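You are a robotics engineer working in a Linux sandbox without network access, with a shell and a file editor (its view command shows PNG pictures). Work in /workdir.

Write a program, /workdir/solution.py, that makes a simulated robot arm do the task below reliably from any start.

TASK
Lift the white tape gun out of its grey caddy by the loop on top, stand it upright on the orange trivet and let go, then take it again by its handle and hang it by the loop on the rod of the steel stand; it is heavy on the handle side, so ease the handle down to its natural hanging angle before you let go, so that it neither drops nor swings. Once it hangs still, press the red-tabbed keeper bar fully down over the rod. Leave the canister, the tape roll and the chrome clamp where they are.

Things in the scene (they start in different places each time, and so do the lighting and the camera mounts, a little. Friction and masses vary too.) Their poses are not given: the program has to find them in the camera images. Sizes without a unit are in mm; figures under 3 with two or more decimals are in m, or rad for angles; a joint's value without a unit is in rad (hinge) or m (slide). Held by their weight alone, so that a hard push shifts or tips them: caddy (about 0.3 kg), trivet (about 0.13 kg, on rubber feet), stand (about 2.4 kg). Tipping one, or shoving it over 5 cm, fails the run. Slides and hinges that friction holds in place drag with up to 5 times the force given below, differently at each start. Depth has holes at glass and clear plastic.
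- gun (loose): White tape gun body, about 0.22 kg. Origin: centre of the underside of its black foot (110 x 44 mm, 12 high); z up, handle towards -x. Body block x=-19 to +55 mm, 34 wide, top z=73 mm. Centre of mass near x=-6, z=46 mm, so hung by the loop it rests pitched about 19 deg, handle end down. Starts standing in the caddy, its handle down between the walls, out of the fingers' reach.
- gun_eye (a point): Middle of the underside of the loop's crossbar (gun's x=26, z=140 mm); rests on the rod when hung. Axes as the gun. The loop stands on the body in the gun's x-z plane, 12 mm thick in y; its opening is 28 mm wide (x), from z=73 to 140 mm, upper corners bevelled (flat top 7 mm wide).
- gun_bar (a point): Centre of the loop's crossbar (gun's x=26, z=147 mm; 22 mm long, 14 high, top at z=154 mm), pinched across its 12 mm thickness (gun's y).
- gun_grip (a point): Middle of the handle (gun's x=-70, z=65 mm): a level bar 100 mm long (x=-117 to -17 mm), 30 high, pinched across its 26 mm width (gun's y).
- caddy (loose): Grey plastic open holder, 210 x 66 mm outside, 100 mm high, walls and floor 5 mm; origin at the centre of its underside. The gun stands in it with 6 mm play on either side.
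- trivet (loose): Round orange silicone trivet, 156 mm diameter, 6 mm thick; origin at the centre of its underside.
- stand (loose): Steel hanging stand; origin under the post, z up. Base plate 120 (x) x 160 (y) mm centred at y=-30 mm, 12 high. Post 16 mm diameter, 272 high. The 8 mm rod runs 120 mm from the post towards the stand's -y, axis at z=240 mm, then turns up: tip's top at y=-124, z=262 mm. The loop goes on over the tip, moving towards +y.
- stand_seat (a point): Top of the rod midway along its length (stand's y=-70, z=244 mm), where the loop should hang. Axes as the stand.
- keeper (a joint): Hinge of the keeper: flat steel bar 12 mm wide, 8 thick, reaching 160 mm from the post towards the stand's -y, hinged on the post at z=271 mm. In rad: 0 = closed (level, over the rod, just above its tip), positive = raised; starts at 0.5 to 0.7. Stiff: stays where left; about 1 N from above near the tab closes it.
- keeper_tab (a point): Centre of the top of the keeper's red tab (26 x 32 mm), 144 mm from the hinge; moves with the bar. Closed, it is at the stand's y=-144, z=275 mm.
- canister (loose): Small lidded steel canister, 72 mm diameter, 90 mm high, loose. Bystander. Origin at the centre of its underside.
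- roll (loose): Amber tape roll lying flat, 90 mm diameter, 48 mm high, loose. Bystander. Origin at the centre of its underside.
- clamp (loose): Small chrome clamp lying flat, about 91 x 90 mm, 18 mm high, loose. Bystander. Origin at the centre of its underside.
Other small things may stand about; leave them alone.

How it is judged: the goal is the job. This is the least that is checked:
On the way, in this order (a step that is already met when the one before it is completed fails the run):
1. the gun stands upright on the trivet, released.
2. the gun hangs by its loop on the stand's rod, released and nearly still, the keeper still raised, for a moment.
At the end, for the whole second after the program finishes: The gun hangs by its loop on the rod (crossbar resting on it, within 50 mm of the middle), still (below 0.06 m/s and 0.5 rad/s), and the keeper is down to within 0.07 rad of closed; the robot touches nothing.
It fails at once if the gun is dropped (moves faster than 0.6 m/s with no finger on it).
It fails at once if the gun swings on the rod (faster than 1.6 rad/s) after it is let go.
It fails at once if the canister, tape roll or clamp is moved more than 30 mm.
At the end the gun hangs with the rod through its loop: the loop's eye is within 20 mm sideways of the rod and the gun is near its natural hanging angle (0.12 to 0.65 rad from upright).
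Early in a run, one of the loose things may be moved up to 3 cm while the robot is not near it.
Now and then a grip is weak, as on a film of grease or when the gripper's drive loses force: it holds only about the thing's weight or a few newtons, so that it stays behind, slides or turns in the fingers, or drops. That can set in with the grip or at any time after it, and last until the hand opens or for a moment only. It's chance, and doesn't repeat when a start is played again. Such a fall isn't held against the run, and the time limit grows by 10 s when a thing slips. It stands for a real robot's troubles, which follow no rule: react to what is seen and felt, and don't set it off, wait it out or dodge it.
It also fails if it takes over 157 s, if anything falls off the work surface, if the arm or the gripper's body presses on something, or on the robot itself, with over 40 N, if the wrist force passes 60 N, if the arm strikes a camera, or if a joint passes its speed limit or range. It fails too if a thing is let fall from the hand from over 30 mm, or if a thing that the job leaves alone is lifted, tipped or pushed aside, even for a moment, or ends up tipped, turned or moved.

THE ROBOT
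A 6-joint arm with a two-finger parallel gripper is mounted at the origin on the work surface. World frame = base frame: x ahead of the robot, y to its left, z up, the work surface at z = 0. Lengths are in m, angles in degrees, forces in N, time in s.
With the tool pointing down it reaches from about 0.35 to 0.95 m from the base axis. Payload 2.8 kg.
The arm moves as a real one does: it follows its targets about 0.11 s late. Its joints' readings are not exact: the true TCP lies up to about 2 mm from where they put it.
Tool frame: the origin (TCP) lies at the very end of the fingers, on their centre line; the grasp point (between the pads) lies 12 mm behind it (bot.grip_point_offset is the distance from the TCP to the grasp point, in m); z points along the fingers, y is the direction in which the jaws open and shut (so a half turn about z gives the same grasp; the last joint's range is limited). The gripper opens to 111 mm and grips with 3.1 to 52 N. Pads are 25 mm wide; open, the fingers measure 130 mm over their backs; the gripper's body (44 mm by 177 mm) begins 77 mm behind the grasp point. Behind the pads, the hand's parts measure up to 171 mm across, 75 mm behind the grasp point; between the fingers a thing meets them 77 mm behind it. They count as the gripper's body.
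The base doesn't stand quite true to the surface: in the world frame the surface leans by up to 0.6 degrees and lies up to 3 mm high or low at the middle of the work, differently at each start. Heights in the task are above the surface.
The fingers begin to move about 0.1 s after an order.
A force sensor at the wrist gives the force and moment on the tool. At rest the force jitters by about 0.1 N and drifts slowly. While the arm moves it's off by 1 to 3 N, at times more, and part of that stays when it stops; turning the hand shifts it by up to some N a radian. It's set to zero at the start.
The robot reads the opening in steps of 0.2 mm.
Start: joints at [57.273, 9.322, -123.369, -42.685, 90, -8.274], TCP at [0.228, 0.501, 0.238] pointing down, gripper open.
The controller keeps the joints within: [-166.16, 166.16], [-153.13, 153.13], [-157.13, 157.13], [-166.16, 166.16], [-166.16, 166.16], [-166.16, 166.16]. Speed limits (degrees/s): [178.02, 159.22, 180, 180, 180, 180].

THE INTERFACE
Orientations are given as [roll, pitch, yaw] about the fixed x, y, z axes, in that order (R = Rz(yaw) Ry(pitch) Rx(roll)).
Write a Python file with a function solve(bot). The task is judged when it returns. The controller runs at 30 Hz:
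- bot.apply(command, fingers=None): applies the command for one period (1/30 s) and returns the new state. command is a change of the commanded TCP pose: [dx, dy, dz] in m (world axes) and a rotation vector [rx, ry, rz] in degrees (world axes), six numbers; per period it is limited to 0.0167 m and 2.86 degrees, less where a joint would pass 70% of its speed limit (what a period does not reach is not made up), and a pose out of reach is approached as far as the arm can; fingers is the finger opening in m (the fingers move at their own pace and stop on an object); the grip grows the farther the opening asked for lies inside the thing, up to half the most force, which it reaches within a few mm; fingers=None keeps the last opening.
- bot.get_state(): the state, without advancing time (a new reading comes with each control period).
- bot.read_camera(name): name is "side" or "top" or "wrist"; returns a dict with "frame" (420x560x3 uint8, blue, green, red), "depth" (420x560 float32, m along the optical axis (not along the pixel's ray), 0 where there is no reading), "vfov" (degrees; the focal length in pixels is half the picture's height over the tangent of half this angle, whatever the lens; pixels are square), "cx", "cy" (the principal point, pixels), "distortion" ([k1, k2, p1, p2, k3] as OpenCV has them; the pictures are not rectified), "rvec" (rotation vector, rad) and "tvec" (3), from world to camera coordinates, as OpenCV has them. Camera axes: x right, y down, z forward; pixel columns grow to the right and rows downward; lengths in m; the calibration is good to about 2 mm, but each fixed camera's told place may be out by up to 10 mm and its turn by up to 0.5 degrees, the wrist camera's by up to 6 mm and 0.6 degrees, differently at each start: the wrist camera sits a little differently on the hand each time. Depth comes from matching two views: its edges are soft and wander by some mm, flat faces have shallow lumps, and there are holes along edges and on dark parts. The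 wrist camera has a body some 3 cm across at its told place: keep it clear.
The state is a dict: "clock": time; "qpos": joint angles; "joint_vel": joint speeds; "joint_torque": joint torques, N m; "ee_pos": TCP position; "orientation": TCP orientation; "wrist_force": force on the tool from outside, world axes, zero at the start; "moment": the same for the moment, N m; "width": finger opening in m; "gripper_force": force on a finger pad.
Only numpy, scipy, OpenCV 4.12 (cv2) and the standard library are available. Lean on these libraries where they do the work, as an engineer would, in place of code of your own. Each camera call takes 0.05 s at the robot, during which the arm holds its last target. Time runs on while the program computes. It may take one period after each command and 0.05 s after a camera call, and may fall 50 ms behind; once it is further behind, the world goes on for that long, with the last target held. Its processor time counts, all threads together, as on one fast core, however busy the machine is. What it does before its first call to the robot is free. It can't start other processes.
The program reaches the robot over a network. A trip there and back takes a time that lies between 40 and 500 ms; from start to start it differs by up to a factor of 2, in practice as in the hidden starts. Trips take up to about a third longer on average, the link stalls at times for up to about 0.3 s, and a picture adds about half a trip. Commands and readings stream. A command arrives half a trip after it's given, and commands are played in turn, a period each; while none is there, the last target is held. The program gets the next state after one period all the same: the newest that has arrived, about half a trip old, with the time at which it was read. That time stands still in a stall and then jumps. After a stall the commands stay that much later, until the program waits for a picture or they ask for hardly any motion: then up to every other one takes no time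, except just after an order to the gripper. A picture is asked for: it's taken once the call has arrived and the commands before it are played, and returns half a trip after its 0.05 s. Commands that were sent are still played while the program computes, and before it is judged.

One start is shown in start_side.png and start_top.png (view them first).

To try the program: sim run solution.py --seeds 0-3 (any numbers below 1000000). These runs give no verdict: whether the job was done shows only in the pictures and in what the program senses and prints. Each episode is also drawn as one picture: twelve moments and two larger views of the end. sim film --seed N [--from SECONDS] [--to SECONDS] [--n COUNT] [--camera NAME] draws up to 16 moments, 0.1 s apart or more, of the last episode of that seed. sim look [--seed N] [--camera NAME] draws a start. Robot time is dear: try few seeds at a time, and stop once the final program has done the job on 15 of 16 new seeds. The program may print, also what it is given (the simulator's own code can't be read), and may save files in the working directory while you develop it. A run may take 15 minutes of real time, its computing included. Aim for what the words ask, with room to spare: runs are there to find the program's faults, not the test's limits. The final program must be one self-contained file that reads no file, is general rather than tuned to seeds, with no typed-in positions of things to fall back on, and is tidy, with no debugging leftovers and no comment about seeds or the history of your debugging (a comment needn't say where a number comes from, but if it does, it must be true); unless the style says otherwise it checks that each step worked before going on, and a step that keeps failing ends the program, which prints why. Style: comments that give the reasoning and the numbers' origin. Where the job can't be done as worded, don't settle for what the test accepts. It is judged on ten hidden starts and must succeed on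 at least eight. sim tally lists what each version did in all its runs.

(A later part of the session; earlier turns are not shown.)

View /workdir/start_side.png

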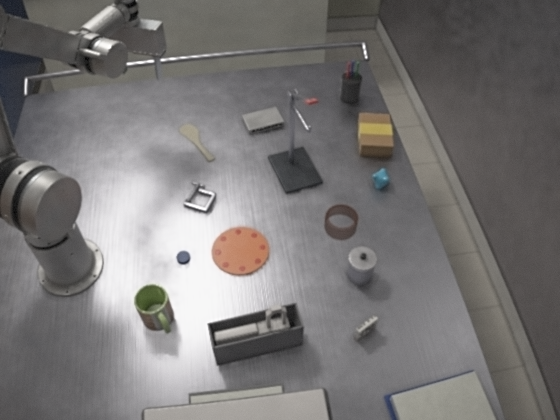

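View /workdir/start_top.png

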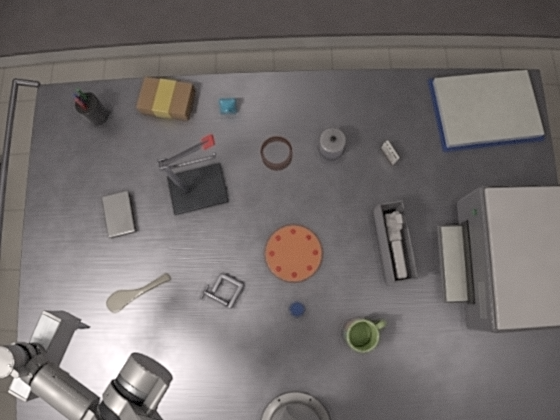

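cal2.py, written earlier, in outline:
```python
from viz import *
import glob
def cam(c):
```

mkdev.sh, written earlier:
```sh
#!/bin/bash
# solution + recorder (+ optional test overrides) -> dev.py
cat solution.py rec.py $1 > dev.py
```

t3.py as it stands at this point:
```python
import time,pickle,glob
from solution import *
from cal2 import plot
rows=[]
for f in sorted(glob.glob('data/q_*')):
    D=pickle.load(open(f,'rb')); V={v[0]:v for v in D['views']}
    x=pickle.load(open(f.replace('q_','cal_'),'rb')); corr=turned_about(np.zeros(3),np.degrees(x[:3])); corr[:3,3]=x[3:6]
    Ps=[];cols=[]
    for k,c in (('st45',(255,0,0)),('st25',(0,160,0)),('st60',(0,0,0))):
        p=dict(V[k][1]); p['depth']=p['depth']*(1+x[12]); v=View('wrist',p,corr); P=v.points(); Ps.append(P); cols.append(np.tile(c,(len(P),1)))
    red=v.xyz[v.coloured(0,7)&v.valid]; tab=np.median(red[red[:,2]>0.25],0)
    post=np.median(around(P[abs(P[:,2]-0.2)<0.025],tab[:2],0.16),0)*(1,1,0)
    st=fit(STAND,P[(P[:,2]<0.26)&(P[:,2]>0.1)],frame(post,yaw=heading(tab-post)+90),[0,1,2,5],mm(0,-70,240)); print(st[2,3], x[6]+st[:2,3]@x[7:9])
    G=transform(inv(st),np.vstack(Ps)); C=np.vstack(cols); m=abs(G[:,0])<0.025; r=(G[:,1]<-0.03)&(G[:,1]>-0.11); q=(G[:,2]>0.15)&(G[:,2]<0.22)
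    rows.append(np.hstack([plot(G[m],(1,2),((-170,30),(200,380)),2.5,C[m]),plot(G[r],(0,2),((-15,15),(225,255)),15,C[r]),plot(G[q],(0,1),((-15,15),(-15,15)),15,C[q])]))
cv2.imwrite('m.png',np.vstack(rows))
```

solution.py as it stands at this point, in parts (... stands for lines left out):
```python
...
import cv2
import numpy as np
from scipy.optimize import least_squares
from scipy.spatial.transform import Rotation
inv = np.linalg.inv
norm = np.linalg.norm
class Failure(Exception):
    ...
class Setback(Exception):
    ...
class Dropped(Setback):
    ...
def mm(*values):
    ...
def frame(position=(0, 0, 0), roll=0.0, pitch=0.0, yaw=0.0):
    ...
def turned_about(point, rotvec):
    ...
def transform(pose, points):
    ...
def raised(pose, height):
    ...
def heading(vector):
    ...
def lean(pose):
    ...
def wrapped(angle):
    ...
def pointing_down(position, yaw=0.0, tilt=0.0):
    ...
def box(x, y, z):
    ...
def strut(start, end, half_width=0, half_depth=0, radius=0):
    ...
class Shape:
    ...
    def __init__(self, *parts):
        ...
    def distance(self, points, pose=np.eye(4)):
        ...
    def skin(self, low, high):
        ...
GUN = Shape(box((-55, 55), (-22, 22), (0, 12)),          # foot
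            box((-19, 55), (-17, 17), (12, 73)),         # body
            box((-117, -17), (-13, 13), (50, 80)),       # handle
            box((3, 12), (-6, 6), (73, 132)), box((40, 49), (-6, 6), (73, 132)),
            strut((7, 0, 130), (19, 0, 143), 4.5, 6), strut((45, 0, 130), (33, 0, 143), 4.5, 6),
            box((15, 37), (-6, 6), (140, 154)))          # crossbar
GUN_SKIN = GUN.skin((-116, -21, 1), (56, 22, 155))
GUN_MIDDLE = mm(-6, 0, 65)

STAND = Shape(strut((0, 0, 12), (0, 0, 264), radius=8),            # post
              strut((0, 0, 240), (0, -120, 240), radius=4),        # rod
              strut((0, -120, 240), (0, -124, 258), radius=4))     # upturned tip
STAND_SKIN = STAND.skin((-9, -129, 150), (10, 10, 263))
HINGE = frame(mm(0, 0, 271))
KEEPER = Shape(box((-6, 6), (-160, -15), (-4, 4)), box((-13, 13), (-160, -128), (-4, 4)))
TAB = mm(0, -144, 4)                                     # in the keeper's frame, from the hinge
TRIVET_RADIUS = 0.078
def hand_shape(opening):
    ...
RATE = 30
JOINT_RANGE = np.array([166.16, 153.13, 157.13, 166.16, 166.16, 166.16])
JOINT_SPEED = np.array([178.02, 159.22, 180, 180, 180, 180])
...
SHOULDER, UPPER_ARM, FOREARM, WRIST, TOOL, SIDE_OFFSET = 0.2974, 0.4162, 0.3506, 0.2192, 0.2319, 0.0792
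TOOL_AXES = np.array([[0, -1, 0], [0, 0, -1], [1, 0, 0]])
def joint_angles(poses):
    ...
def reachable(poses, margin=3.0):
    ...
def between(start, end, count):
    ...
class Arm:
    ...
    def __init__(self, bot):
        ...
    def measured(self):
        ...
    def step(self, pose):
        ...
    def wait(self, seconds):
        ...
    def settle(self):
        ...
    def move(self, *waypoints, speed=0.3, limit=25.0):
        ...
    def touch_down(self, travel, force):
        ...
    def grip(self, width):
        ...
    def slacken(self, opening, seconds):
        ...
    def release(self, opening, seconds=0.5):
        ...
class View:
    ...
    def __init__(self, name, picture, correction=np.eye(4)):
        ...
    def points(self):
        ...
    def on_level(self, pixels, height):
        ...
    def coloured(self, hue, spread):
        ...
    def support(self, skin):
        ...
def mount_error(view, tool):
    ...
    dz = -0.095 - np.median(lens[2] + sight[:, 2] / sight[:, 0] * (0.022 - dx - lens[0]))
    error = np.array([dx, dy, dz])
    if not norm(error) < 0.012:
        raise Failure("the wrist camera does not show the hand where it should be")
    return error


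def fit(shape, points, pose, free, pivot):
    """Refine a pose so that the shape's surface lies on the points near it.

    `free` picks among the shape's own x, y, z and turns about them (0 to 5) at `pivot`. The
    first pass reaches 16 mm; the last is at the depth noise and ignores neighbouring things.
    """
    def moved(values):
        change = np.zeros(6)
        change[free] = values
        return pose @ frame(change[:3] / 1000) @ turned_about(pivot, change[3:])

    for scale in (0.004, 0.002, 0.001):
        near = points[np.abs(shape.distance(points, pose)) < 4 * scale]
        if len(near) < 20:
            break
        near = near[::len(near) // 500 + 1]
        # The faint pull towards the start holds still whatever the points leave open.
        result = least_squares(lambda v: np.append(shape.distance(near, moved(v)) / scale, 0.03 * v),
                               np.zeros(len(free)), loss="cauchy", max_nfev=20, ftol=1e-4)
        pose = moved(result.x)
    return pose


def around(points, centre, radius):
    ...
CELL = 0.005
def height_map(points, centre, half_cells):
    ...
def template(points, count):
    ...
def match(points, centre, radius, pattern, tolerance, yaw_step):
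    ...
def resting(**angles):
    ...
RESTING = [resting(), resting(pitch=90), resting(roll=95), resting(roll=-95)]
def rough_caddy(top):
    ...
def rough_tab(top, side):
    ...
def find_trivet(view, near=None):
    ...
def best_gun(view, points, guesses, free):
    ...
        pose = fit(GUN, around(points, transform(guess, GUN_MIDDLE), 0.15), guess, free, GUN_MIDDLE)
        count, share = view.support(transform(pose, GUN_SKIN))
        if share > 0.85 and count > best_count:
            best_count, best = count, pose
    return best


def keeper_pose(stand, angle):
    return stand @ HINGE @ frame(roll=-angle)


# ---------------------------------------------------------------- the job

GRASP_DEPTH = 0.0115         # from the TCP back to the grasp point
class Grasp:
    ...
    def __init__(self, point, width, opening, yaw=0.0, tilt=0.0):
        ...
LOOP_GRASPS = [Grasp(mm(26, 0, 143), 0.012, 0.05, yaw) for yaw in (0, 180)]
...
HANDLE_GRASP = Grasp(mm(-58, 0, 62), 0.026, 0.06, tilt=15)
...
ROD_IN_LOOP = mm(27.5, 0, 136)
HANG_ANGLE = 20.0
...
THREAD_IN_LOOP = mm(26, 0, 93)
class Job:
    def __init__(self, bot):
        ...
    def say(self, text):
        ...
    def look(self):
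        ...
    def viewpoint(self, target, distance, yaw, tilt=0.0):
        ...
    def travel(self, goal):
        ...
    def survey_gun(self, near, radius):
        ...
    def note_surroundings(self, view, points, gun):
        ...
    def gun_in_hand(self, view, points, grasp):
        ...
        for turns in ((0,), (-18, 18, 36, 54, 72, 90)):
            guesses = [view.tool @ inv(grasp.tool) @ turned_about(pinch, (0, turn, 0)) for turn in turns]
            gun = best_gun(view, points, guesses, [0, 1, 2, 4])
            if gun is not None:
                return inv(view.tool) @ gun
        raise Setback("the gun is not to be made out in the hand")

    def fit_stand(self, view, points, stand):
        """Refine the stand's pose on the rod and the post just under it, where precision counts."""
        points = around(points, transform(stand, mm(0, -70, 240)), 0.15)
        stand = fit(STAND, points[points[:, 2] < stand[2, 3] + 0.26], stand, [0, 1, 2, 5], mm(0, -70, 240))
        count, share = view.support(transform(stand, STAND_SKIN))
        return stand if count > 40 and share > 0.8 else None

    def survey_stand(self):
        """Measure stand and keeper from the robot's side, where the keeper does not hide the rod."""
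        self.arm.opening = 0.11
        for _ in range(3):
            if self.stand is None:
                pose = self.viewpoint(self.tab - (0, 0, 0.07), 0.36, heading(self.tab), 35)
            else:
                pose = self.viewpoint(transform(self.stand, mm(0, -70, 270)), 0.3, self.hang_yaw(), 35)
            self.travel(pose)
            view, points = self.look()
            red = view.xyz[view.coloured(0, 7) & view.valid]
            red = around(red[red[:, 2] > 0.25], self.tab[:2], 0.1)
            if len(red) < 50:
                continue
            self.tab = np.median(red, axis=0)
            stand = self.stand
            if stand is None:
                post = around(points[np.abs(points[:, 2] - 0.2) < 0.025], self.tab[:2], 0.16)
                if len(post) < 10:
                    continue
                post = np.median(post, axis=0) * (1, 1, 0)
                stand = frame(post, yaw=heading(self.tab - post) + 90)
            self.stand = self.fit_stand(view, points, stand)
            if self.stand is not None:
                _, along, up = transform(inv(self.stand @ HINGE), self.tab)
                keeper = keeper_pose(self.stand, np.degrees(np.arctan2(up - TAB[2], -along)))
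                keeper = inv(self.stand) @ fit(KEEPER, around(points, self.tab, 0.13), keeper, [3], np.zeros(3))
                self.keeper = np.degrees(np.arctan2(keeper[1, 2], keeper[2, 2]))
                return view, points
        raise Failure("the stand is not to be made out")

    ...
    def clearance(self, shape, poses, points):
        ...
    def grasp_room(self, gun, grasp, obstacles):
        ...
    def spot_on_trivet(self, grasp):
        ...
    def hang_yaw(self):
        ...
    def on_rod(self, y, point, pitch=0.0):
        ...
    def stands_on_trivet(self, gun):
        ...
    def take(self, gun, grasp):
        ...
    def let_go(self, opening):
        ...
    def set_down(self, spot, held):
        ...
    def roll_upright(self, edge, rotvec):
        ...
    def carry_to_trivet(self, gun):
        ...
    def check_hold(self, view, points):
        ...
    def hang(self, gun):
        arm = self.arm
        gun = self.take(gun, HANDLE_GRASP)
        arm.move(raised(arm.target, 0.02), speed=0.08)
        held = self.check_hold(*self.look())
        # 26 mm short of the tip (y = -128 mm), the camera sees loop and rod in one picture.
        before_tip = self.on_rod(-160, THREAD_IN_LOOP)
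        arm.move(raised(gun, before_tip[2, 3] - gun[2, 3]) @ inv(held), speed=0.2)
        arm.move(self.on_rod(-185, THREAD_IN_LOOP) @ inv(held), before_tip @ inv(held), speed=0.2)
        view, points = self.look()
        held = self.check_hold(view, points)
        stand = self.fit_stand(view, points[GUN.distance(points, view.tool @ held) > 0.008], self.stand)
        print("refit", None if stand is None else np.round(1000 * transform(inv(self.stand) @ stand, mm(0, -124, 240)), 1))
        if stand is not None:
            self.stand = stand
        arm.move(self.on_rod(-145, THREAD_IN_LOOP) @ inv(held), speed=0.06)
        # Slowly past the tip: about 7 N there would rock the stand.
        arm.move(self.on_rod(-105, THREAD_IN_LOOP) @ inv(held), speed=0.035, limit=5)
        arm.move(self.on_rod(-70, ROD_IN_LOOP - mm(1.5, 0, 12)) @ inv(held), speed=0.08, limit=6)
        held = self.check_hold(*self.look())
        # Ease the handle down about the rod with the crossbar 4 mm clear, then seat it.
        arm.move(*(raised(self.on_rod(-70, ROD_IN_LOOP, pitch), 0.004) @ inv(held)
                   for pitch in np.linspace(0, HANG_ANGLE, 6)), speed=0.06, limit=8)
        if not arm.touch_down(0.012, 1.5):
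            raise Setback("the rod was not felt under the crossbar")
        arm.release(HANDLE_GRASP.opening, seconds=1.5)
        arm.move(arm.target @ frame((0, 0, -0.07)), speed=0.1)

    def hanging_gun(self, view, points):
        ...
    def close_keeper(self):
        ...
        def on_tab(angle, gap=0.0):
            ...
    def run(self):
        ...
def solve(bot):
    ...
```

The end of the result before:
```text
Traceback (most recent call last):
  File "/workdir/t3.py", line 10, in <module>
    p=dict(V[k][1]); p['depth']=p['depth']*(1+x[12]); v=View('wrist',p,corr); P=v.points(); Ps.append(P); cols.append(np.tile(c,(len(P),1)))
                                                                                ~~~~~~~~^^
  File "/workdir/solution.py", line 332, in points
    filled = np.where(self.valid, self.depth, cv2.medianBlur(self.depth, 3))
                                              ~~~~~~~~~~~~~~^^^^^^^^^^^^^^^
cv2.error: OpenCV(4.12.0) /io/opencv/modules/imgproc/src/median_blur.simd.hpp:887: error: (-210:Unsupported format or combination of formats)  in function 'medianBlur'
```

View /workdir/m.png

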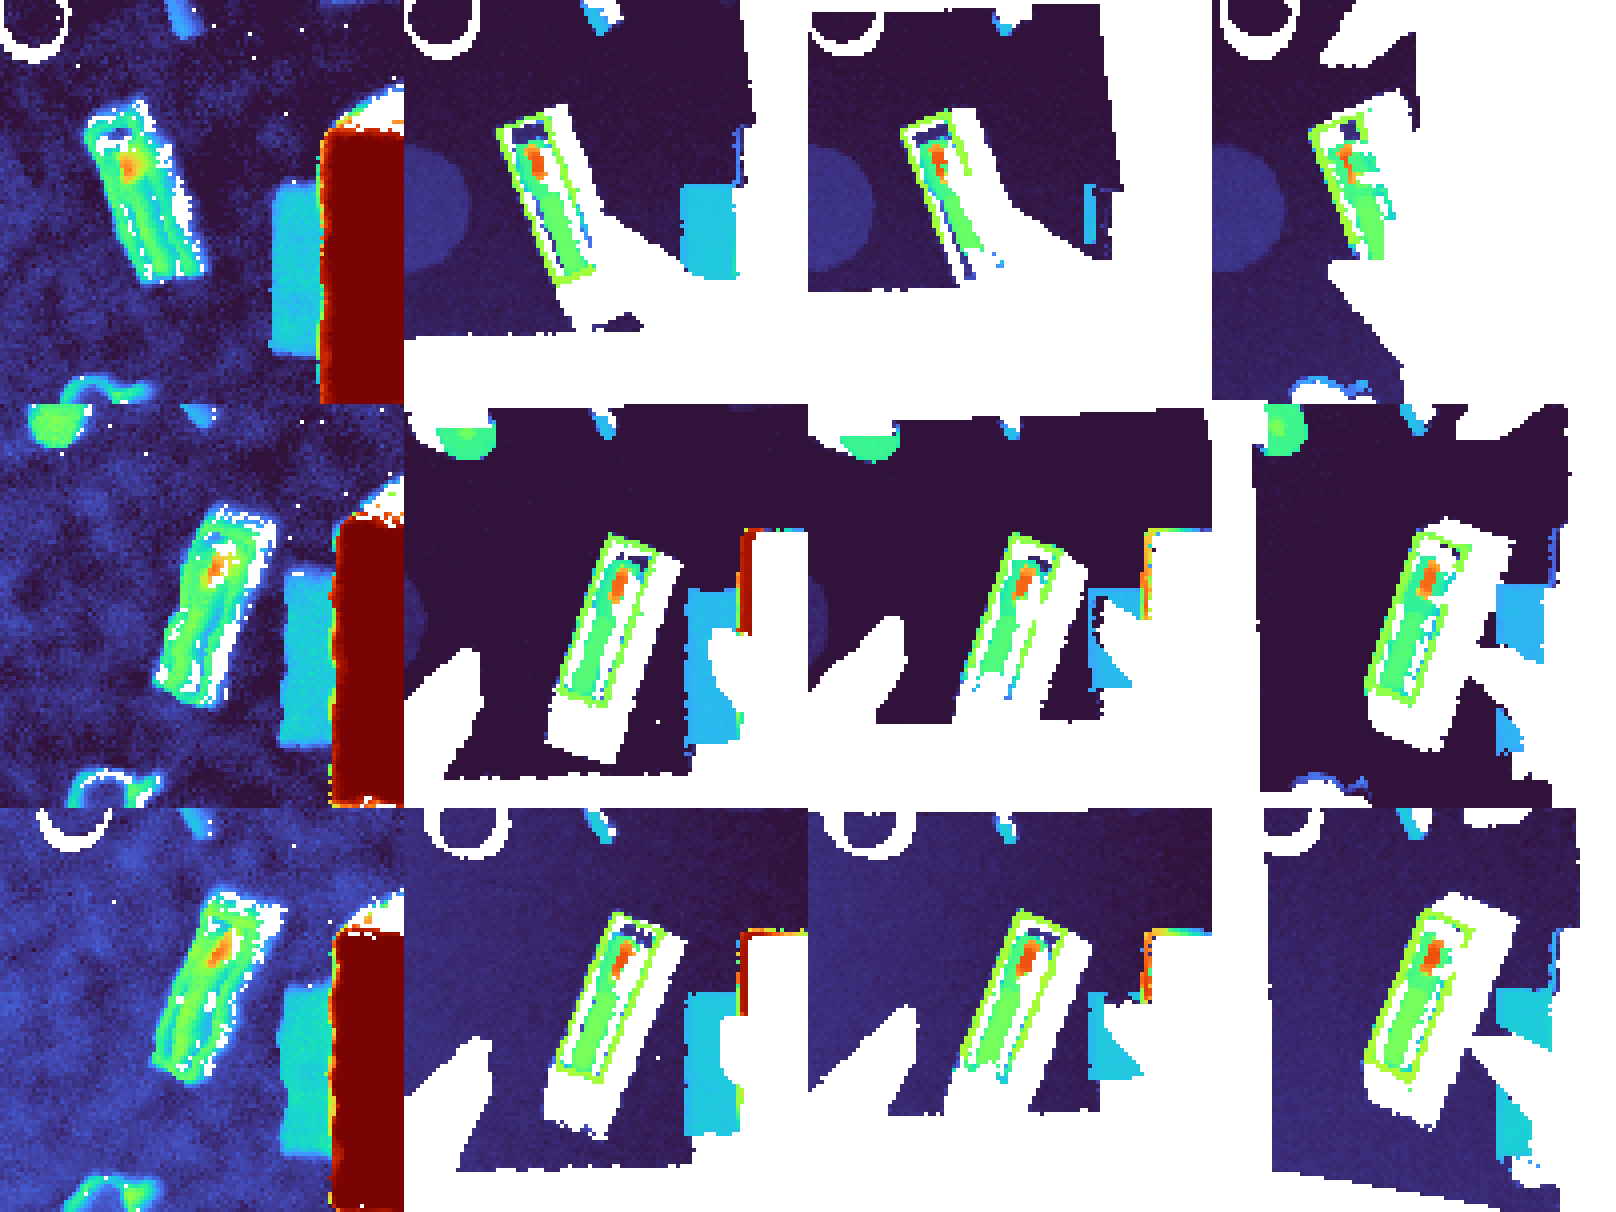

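```bash
cd /workdir; sed -i "s/p\['depth'\]\*(1+x\[12\])/p['depth']*float(1+x[12])/" t3.py; python3 t3.py
```

View /workdir/m.png

```text
-0.002967005833082874 -0.002552817727967398
-0.0013880726063349926 0.00010616682315751306
0.001992831530644728 0.003248569976809804
```

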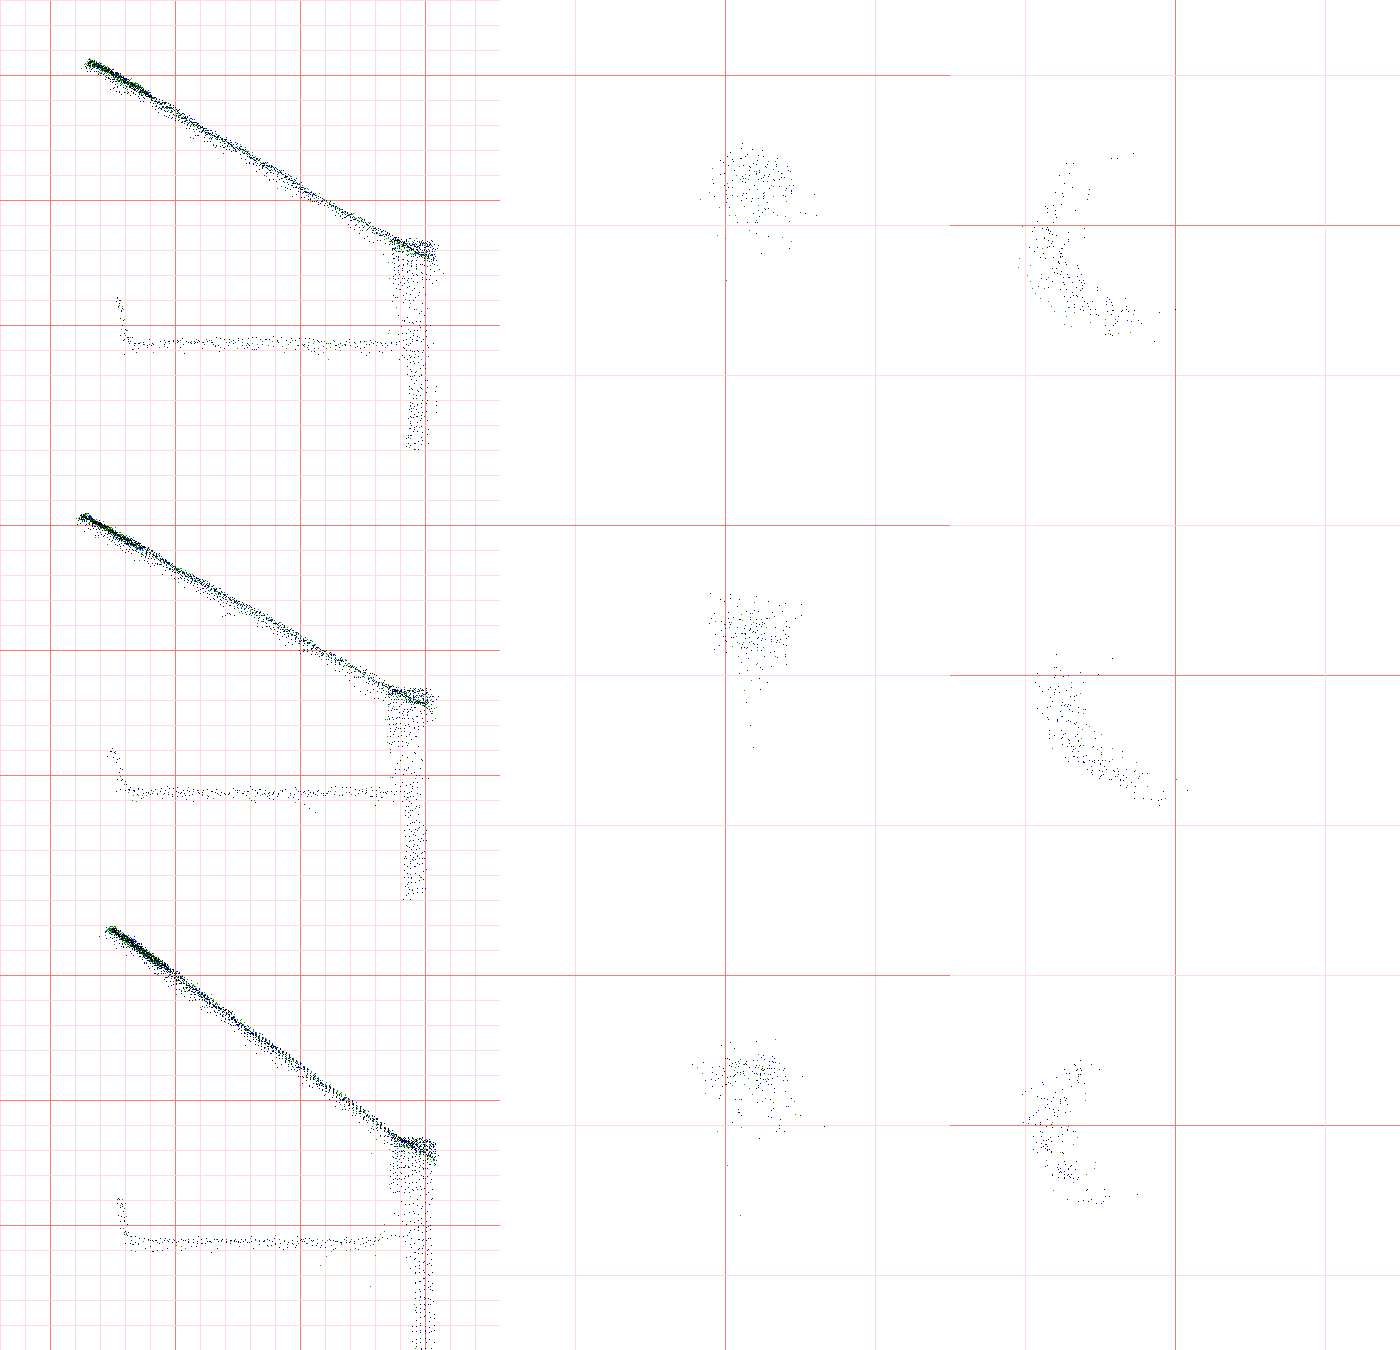

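```bash
cd /workdir; python3 - <<'E'
s=open('solution.py').read()
a=s.index("STAND = Shape("); b=s.index("HINGE = ")
s=s[:a]+'''def stand_shape(thinned_by):
    return Shape(strut((0, 0, 12), (0, 0, 264), radius=8 - thinned_by),            # post
                 strut((0, 0, 240), (0, -120, 240), radius=4 - thinned_by),        # rod
                 strut((0, -120, 240), (0, -124, 258), radius=4 - thinned_by))     # upturned tip


STAND_CORE = stand_shape(4)
STAND_SKIN = stand_shape(0).skin((-9, -129, 150), (10, 10, 263))
'''+s[b:]
a=s.index("    def fit_stand("); b=s.index("    def survey_stand(")
s=s[:a]+s[b:]
s=s.replace("self.fit_stand(","fit_stand(")
s=s.replace("def keeper_pose(",'''def fit_stand(view, points, stand):
    """Refine the stand's pose on the rod and the post just under it. None if it is not there.

    The rod is too thin for the depth to show its roundness, and a surface could be fitted on
    either side of its points. So they are pushed 3.5 mm on along their rays, onto its axis.
    """
    seat = mm(0, -70, 240)
    points = around(points, transform(stand, seat), 0.13)
    points = points[KEEPER.distance(points, stand @ HINGE) > 0.004]
    points = points[norm(points - transform(stand, HINGE[:3, 3]), axis=1) > 0.025]      # the hinge's bracket
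    rays = points - view.camera[:3, 3]
    stand = fit(STAND_CORE, points + 0.0035 * rays / norm(rays, axis=1, keepdims=True), stand, [0, 1, 2, 5], seat)
    count, share = view.support(transform(stand, STAND_SKIN))
    print("stand support", count, round(share, 2))
    return stand if count > 40 and share > 0.7 else None


def keeper_pose(''')
open('solution.py','w').write(s)
E
cat > t3.py <<'E'
import time,pickle,glob
from solution import *
for f in sorted(glob.glob('data/q_*')):
    D=pickle.load(open(f,'rb')); V={v[0]:v for v in D['views']}
    x=pickle.load(open(f.replace('q_','cal_'),'rb')); corr=turned_about(np.zeros(3),np.degrees(x[:3])); corr[:3,3]=x[3:6]
    for k in ('st45','st25','st60'):
        p=dict(V[k][1]); p['depth']=p['depth']*float(1+x[12]); v=View('wrist',p,corr); P=v.points()
        red=v.xyz[v.coloured(0,7)&v.valid]; tab=np.median(red[red[:,2]>0.25],0)
        pp=around(P[abs(P[:,2]-0.2)<0.025],tab[:2],0.16);post=np.median(pp,0)*(1,1,0)
        s0=frame(post,yaw=heading(tab-post)+90)
        st=fit_stand(v,P,s0); print(k,len(pp),post.round(4),round(heading(s0[:,0]),1),None if st is None else(transform(st,mm(0,-120,240)).round(4),st[:3,3].round(4),round(heading(st[:,0]),1), (transform(inv(st),tab)*1000).round(1),(x[6]+st[:2,3]@x[7:9]).round(4)))
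E
python3 t3.py
```

```text
stand support 158 1.0
st45 41 [0.6281 0.2686 0.    ] -6.0 (array([0.6213, 0.1509, 0.2366]), array([ 0.6333,  0.2703, -0.0034]), np.float64(-5.8), array([  -5.5, -125. ,  349.2]), np.float64(-0.0025))
stand support 126 0.95
st25 24 [0.6264 0.2675 0.    ] -5.1 (array([0.6216, 0.1499, 0.2362]), array([ 0.6309,  0.2696, -0.0038]), np.float64(-4.5), array([  -5.8, -124.6,  350.1]), np.float64(-0.0025))
stand support 242 1.0
st60 88 [0.6287 0.2692 0.    ] -7.2 (array([0.6202, 0.1514, 0.2375]), array([ 0.6335,  0.2707, -0.0025]), np.float64(-6.4), array([  -6.3, -124.6,  348.1]), np.float64(-0.0025))
stand support 92 0.42
st45 46 [0.6128 0.3006 0.    ] -2.3 None
stand support 125 0.99
st25 20 [0.6136 0.2997 0.    ] -2.7 (array([0.6131, 0.182 , 0.2379]), array([ 0.6176,  0.3019, -0.0021]), np.float64(-2.2), array([  -5.1, -128.5,  348.6]), np.float64(0.0001))
stand support 228 1.0
st60 81 [0.6134 0.2997 0.    ] -3.6 (array([0.6145, 0.1822, 0.2391]), array([ 0.6179,  0.3021, -0.0009]), np.float64(-1.6), array([  -8.8, -126.8,  346.4]), np.float64(0.0001))
stand support 90 0.32
st45 41 [0.5923 0.2991 0.    ] 11.2 None
stand support 106 0.98
st25 10 [0.5937 0.299  0.    ] 11.9 (array([0.62  , 0.1834, 0.242 ]), array([0.5988, 0.3015, 0.002 ]), np.float64(10.2), array([  -1.8, -119.3,  361.2]), np.float64(0.0032))
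stand support 77 0.34
st60 69 [0.5936 0.3003 0.    ] 9.9 None
```

```bash
cd /workdir; cat > t4.py <<'E'
import time,pickle,glob
from solution import *
from cal2 import plot
rows=[]
for f in sorted(glob.glob('data/q_*')):
    D=pickle.load(open(f,'rb')); V={v[0]:v for v in D['views']}
    x=pickle.load(open(f.replace('q_','cal_'),'rb')); corr=turned_about(np.zeros(3),np.degrees(x[:3])); corr[:3,3]=x[3:6]
    p=V['st60'][1]; v=View('wrist',p,corr); P=v.xyz[v.valid]
    red=v.xyz[v.coloured(0,7)&v.valid]; tab=np.median(red[red[:,2]>0.25],0)
    post=np.median(around(P[abs(P[:,2]-0.2)<0.025],tab[:2],0.16),0)*(1,1,0)+[0.006,0.002,0]
    st=frame(post,yaw=heading(tab-post)+90); r=[]
    for k in('st45','st60'):
        v=View('wrist',V[k][1],corr); G=transform(inv(st),v.xyz[v.valid]); G=G[G[:,2]>0.17]
        C=np.where(G[:,2:]>0.262,[[0,0,0]],np.where(G[:,2:]>0.228,[[0,0,255]],[[255,0,0]]))
        r.append(plot(G,(1,0),((-170,30),(-40,40)),4.5,C))
    rows.append(np.hstack(r))
cv2.imwrite('m.png',np.vstack(rows))
E
python3 t4.py
```

View /workdir/m.png

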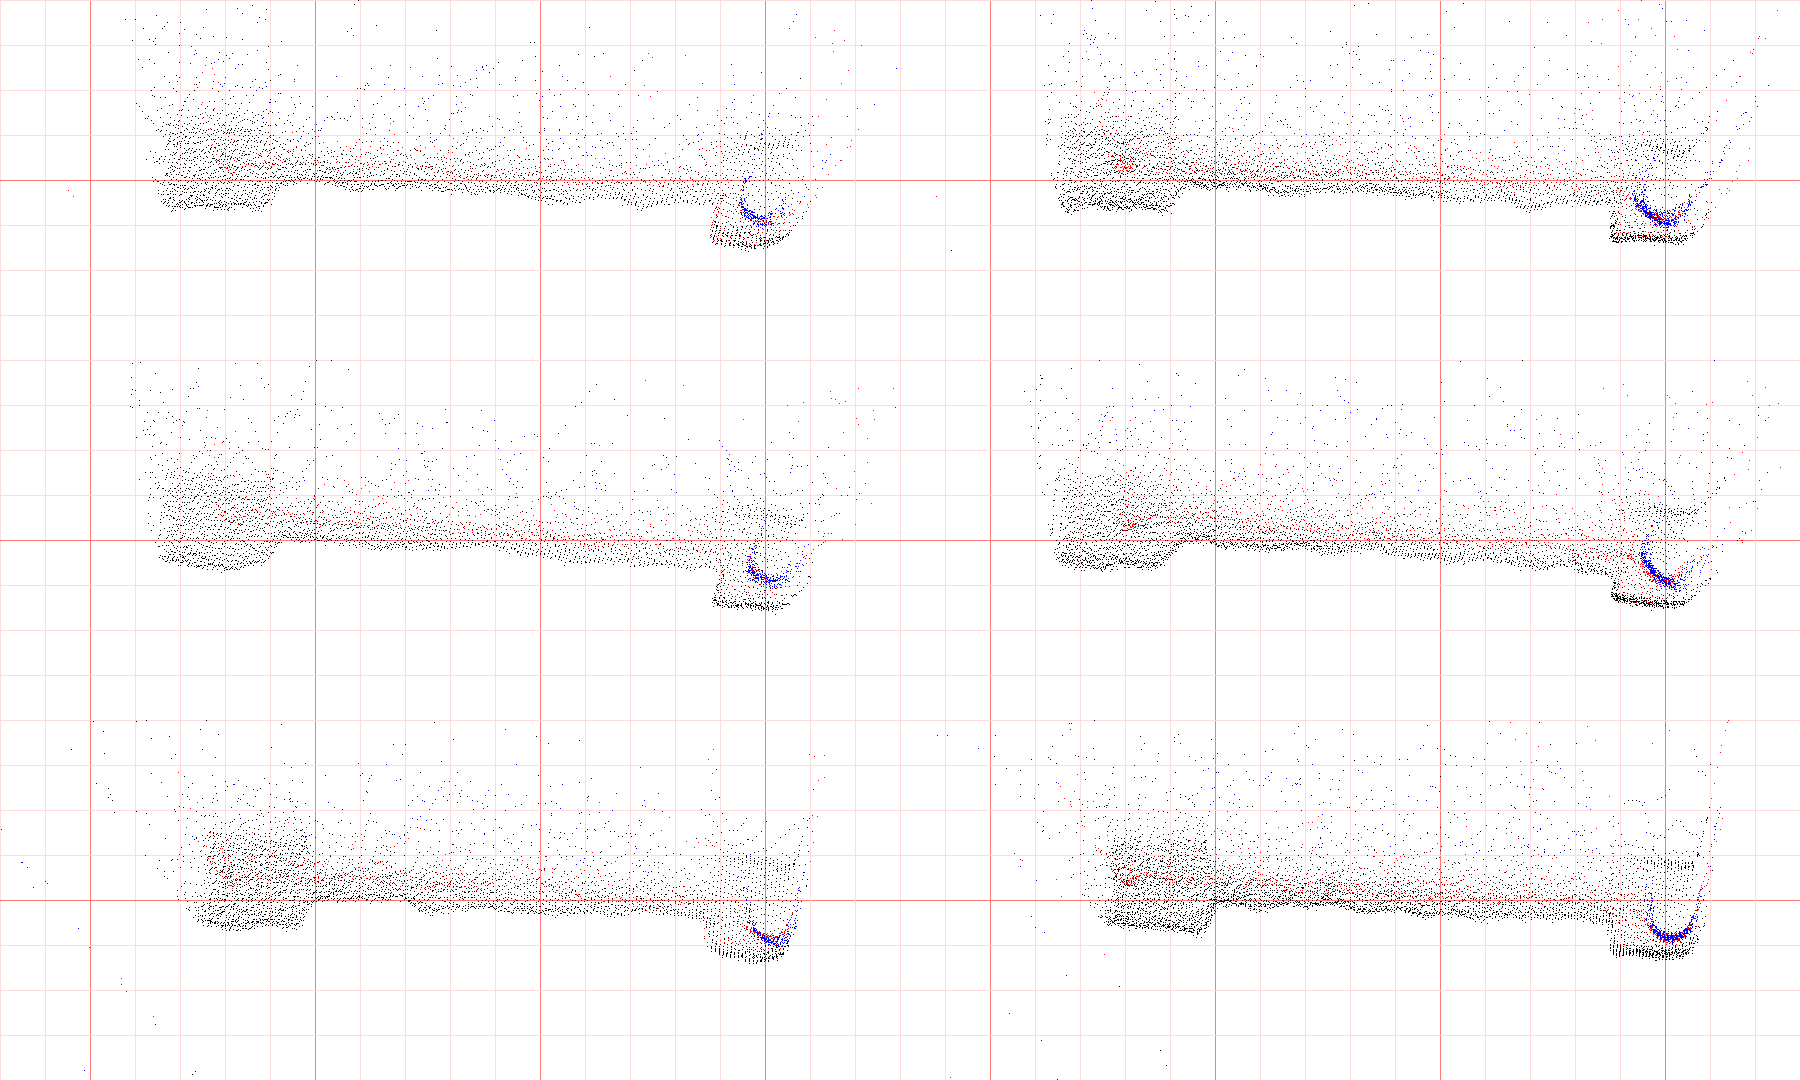

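```bash
cd /workdir; cat >> t3.py <<'E'
        if st is None:
            import solution
            ls=solution.least_squares
            def dbg(*a,**k):
                r=ls(*a,**k); print('   ',len(r.fun),r.x.round(1),r.nfev,round(r.cost,1),r.status, round(0.5*np.log1p(a[0](a[1])**2).sum(),1)); return r
            solution.least_squares=dbg; fit_stand(v,P,s0); solution.least_squares=ls
E
python3 t3.py | grep -v array
```

```text
stand support 158 1.0
stand support 126 0.95
stand support 242 1.0
stand support 92 0.42
st45 46 [0.6128 0.3006 0.    ] -2.3 None
    159 [ 5.6 -2.3 -2.2  3. ] 20 22.8 0 52.4
    158 [-0.2 -0.3  0.3  0.2] 11 56.5 2 57.1
    143 [-0.5  0.8  0.   0.9] 20 86.9 0 89.5
stand support 92 0.42
stand support 125 0.99
stand support 228 1.0
stand support 90 0.32
st45 41 [0.5923 0.2991 0.    ] 11.2 None
    166 [ 5.5 -1.4  2.1  3.9] 20 28.8 2 58.0
    165 [-0.2  0.4  0.2  0.7] 13 66.8 2 68.6
    126 [ 0.  -0.2  0.2  0.5] 9 60.0 2 63.2
stand support 90 0.32
stand support 106 0.98
stand support 77 0.34
st60 69 [0.5936 0.3003 0.    ] 9.9 None
    275 [5.1 0.3 2.5 4.4] 11 45.5 2 102.9
    275 [-0.3  0.2  0.1  0.3] 9 108.0 2 109.9
    226 [-0.5  0.   0.1  0.1] 9 118.5 2 122.2
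stand support 77 0.34
```

```bash
cd /workdir; python3 - <<'E'
s=open('solution.py').read()
a=s.index("def stand_shape("); b=s.index("HINGE = ")
s=s[:a]+'''STAND_BARS = [((0, 0, 12), (0, 0, 264), 8),              # post: its ends and its radius
              ((0, 0, 240), (0, -120, 240), 4),          # rod
              ((0, -120, 240), (0, -124, 258), 4)]       # upturned tip
STAND_AXES = Shape(*(strut(start, end) for start, end, _ in STAND_BARS))
STAND_SKIN = Shape(*(strut(start, end, radius=r) for start, end, r in STAND_BARS)).skin((-9, -129, 150), (10, 10, 263))
'''+s[b:]
a=s.index("    The rod is too thin"); b=s.index("    count, share = view.support(transform(stand")
s=s[:a]+'''    The bars are too thin for the depth to show their roundness, and a surface could be fitted
    on either side of their points. So these are pushed away from the camera by 0.9 of the
    radius, onto the axes, and the axes are fitted.
    """
    seat = mm(0, -70, 240)
    points = around(points, transform(stand, seat), 0.13)
    points = points[norm(points - transform(stand, HINGE[:3, 3]), axis=1) > 0.025]      # the hinge's bracket
    points = points[points[:, 2] < stand[2, 3] + 0.262]                                 # the keeper
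    on_post = norm(points[:, :2] - stand[:2, 3], axis=1, keepdims=True) < 0.018
    away = (points - view.camera[:3, 3]) * np.where(on_post, (1, 1, 0), 1)
    points = points + 0.9 * np.where(on_post, 0.008, 0.004) * away / norm(away, axis=1, keepdims=True)
    stand = fit(STAND_AXES, points, stand, [0, 1, 2, 5], seat, scales=(0.005, 0.003))
'''+s[b:]
s=s.replace("def fit(shape, points, pose, free, pivot):","def fit(shape, points, pose, free, pivot, scales=(0.004, 0.002, 0.001)):").replace("for scale in (0.004, 0.002, 0.001):","for scale in scales:")
s=s.replace("""at `pivot`. The
    first pass reaches 16 mm; the last is at the depth noise and ignores neighbouring things.""","""at `pivot`. Each
    pass reaches 4 times its scale; the last is at the depth noise and ignores neighbouring things.""")
open('solution.py','w').write(s)
E
python3 t3.py; ./mkdev.sh; sim run dev.py --seeds 0-1
```

```text
stand support 158 1.0
st45 41 [0.6281 0.2686 0.    ] -6.0 (array([0.6208, 0.1521, 0.2363]), array([ 0.6355,  0.2711, -0.0037]), np.float64(-7.0), array([  -4.8, -126.2,  349.6]), np.float64(-0.0026))
stand support 137 1.0
st25 24 [0.6264 0.2675 0.    ] -5.1 (array([0.6202, 0.1516, 0.236 ]), array([ 0.634 ,  0.2708, -0.004 ]), np.float64(-6.6), array([  -4. , -126.3,  350.3]), np.float64(-0.0025))
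stand support 214 1.0
st60 88 [0.6287 0.2692 0.    ] -7.2 (array([0.6201, 0.1523, 0.2373]), array([ 0.6358,  0.2713, -0.0027]), np.float64(-7.5), array([  -6. , -125.6,  348.3]), np.float64(-0.0026))
stand support 176 1.0
st45 46 [0.6128 0.3006 0.    ] -2.3 (array([0.614 , 0.1837, 0.2379]), array([ 0.6199,  0.3035, -0.0021]), np.float64(-2.8), array([  -5.8, -129.2,  347.3]), np.float64(0.0001))
stand support 142 0.99
st25 20 [0.6136 0.2997 0.    ] -2.7 (array([0.6125, 0.1842, 0.2377]), array([ 0.6195,  0.304 , -0.0023]), np.float64(-3.3), array([  -4.3, -130.7,  348.8]), np.float64(0.0001))
stand support 203 1.0
st60 81 [0.6134 0.2997 0.    ] -3.6 (array([0.6138, 0.1831, 0.2391]), array([ 0.6199,  0.303 , -0.0009]), np.float64(-2.9), array([  -7.9, -127.9,  346.4]), np.float64(0.0001))
stand support 167 1.0
st45 41 [0.5923 0.2991 0.    ] 11.2 (array([0.6216, 0.1833, 0.242 ]), array([0.6001, 0.3014, 0.002 ]), np.float64(10.3), array([  -6.3, -117.7,  361.9]), np.float64(0.0032))
stand support 93 1.0
st25 10 [0.5937 0.299  0.    ] 11.9 (array([0.6197, 0.1838, 0.2414]), array([0.6009, 0.3024, 0.0014]), np.float64(9.0), array([  -1.6, -119.8,  361.7]), np.float64(0.0033))
stand support 208 1.0
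st60 69 [0.5936 0.3003 0.    ] 9.9 (array([0.621 , 0.1835, 0.2425]), array([0.6007, 0.3018, 0.0025]), np.float64(9.8), array([  -7. , -116.9,  359.6]), np.float64(0.0033))
seed 0: ran (66.5 s, 1.19 s of it while the program computed)
  peaks (forces smoothed over 0.04 s; joint_speed as a share of its limit): {'wrist_N': 22.73, 'joint_speed': 0.54}
  printed:
    caddy 0.8225
       7.5 s  gun at [ 0.5425 -0.3064  0.0051] -20.2 1.4
      24.9 s  gun at [0.5141 0.0428 0.0082] -9.4 1.7 [0.51247057 0.04209454 0.00895692]
    stand support 152 1.0
      27.8 s  stand [0.5986 0.3046 0.0008] 10.9 36.5
    stand support 162 1.0
    refit [  -2.8 -127.1  242.3]
      50.4 s  released
    stand support 159 1.0
      52.8 s  stand [0.6002 0.3036 0.0026] 9.5 35.9
    stand support 172 1.0
      64.7 s  stand [0.5996 0.3039 0.0024] 9.6 -0.1
    /workdir/data/r_179922520308.pkl
seed 1: ran (29.69 s, 0.95 s of it while the program computed)
  peaks (forces smoothed over 0.04 s; joint_speed as a share of its limit): {'wrist_N': 9.06, 'joint_speed': 0.54}
  printed:
    caddy 0.795
       6.3 s  gun at [ 0.5231 -0.2211  0.0044] 21.5 2.3
      22.6 s  gun at [ 0.4939 -0.0542  0.0058] -50.9 1.2 [ 0.49488395 -0.05456549  0.00618536]
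    stand support 173 0.99
      25.0 s  stand [ 0.6334  0.2718 -0.0041] -6.7 31.2
    Stopped: the gun is not where it was.
    /workdir/data/r_179922516317.pkl
seed 0 drawn, picture: /workdir/pics/film_7_0.png
seed 1 drawn, picture: /workdir/pics/film_7_1.png
2 run
```

View /workdir/pics/film_7_0.png

```bash
cd /workdir; cat > show.py <<'E'
import sys,pickle,cv2,numpy as np
log,pics=pickle.load(open(sys.argv[1],'rb'))
ims=[]
for i,(n,p,s) in enumerate(pics):
    if i<3: continue
    im=cv2.resize(p['frame'],(448,336)); cv2.putText(im,"%d %.1f"%(i,s['clock']),(5,20),0,0.7,(0,255,255),2); ims.append(im)
while len(ims)%4: ims.append(ims[0]*0)
im=np.vstack([np.hstack(ims[i:i+4]) for i in range(0,len(ims),4)])
t=np.array([l[0]['clock'] for l in log]); W=1792
def pl(ys,lo,hi,name):
    g=np.full((150,W,3),255,'u1')
    for k in range(0,int(t[-1]),5): x=int(k/t[-1]*W); cv2.line(g,(x,0),(x,150),(220,220,220)); cv2.putText(g,str(k),(x,148),0,0.4,(0,0,0))
    y0=int(hi/(hi-lo)*150); cv2.line(g,(0,y0),(W,y0),(200,200,200))
    for y,c in zip(ys,[(0,0,255),(0,150,0),(255,0,0)]):
        cv2.polylines(g,[np.c_[t/t[-1]*W,(hi-y)/(hi-lo)*150].astype('i4')],False,c)
    cv2.putText(g,f"{name} {lo}..{hi}",(5,12),0,0.5,(0,0,0)); g[-1]=0; return g
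A=lambda k:np.array([l[0][k] for l in log])
cv2.imwrite('m.png',np.vstack([im,pl(A('wrist_force').T,-10,15,'F'),pl(A('moment').T,-.6,.6,'M'),pl([A('gripper_force'),A('width')*500],0,60,'grip,width/2')]))
E
python3 show.py data/r_179922520308.pkl
```

View /workdir/m.png

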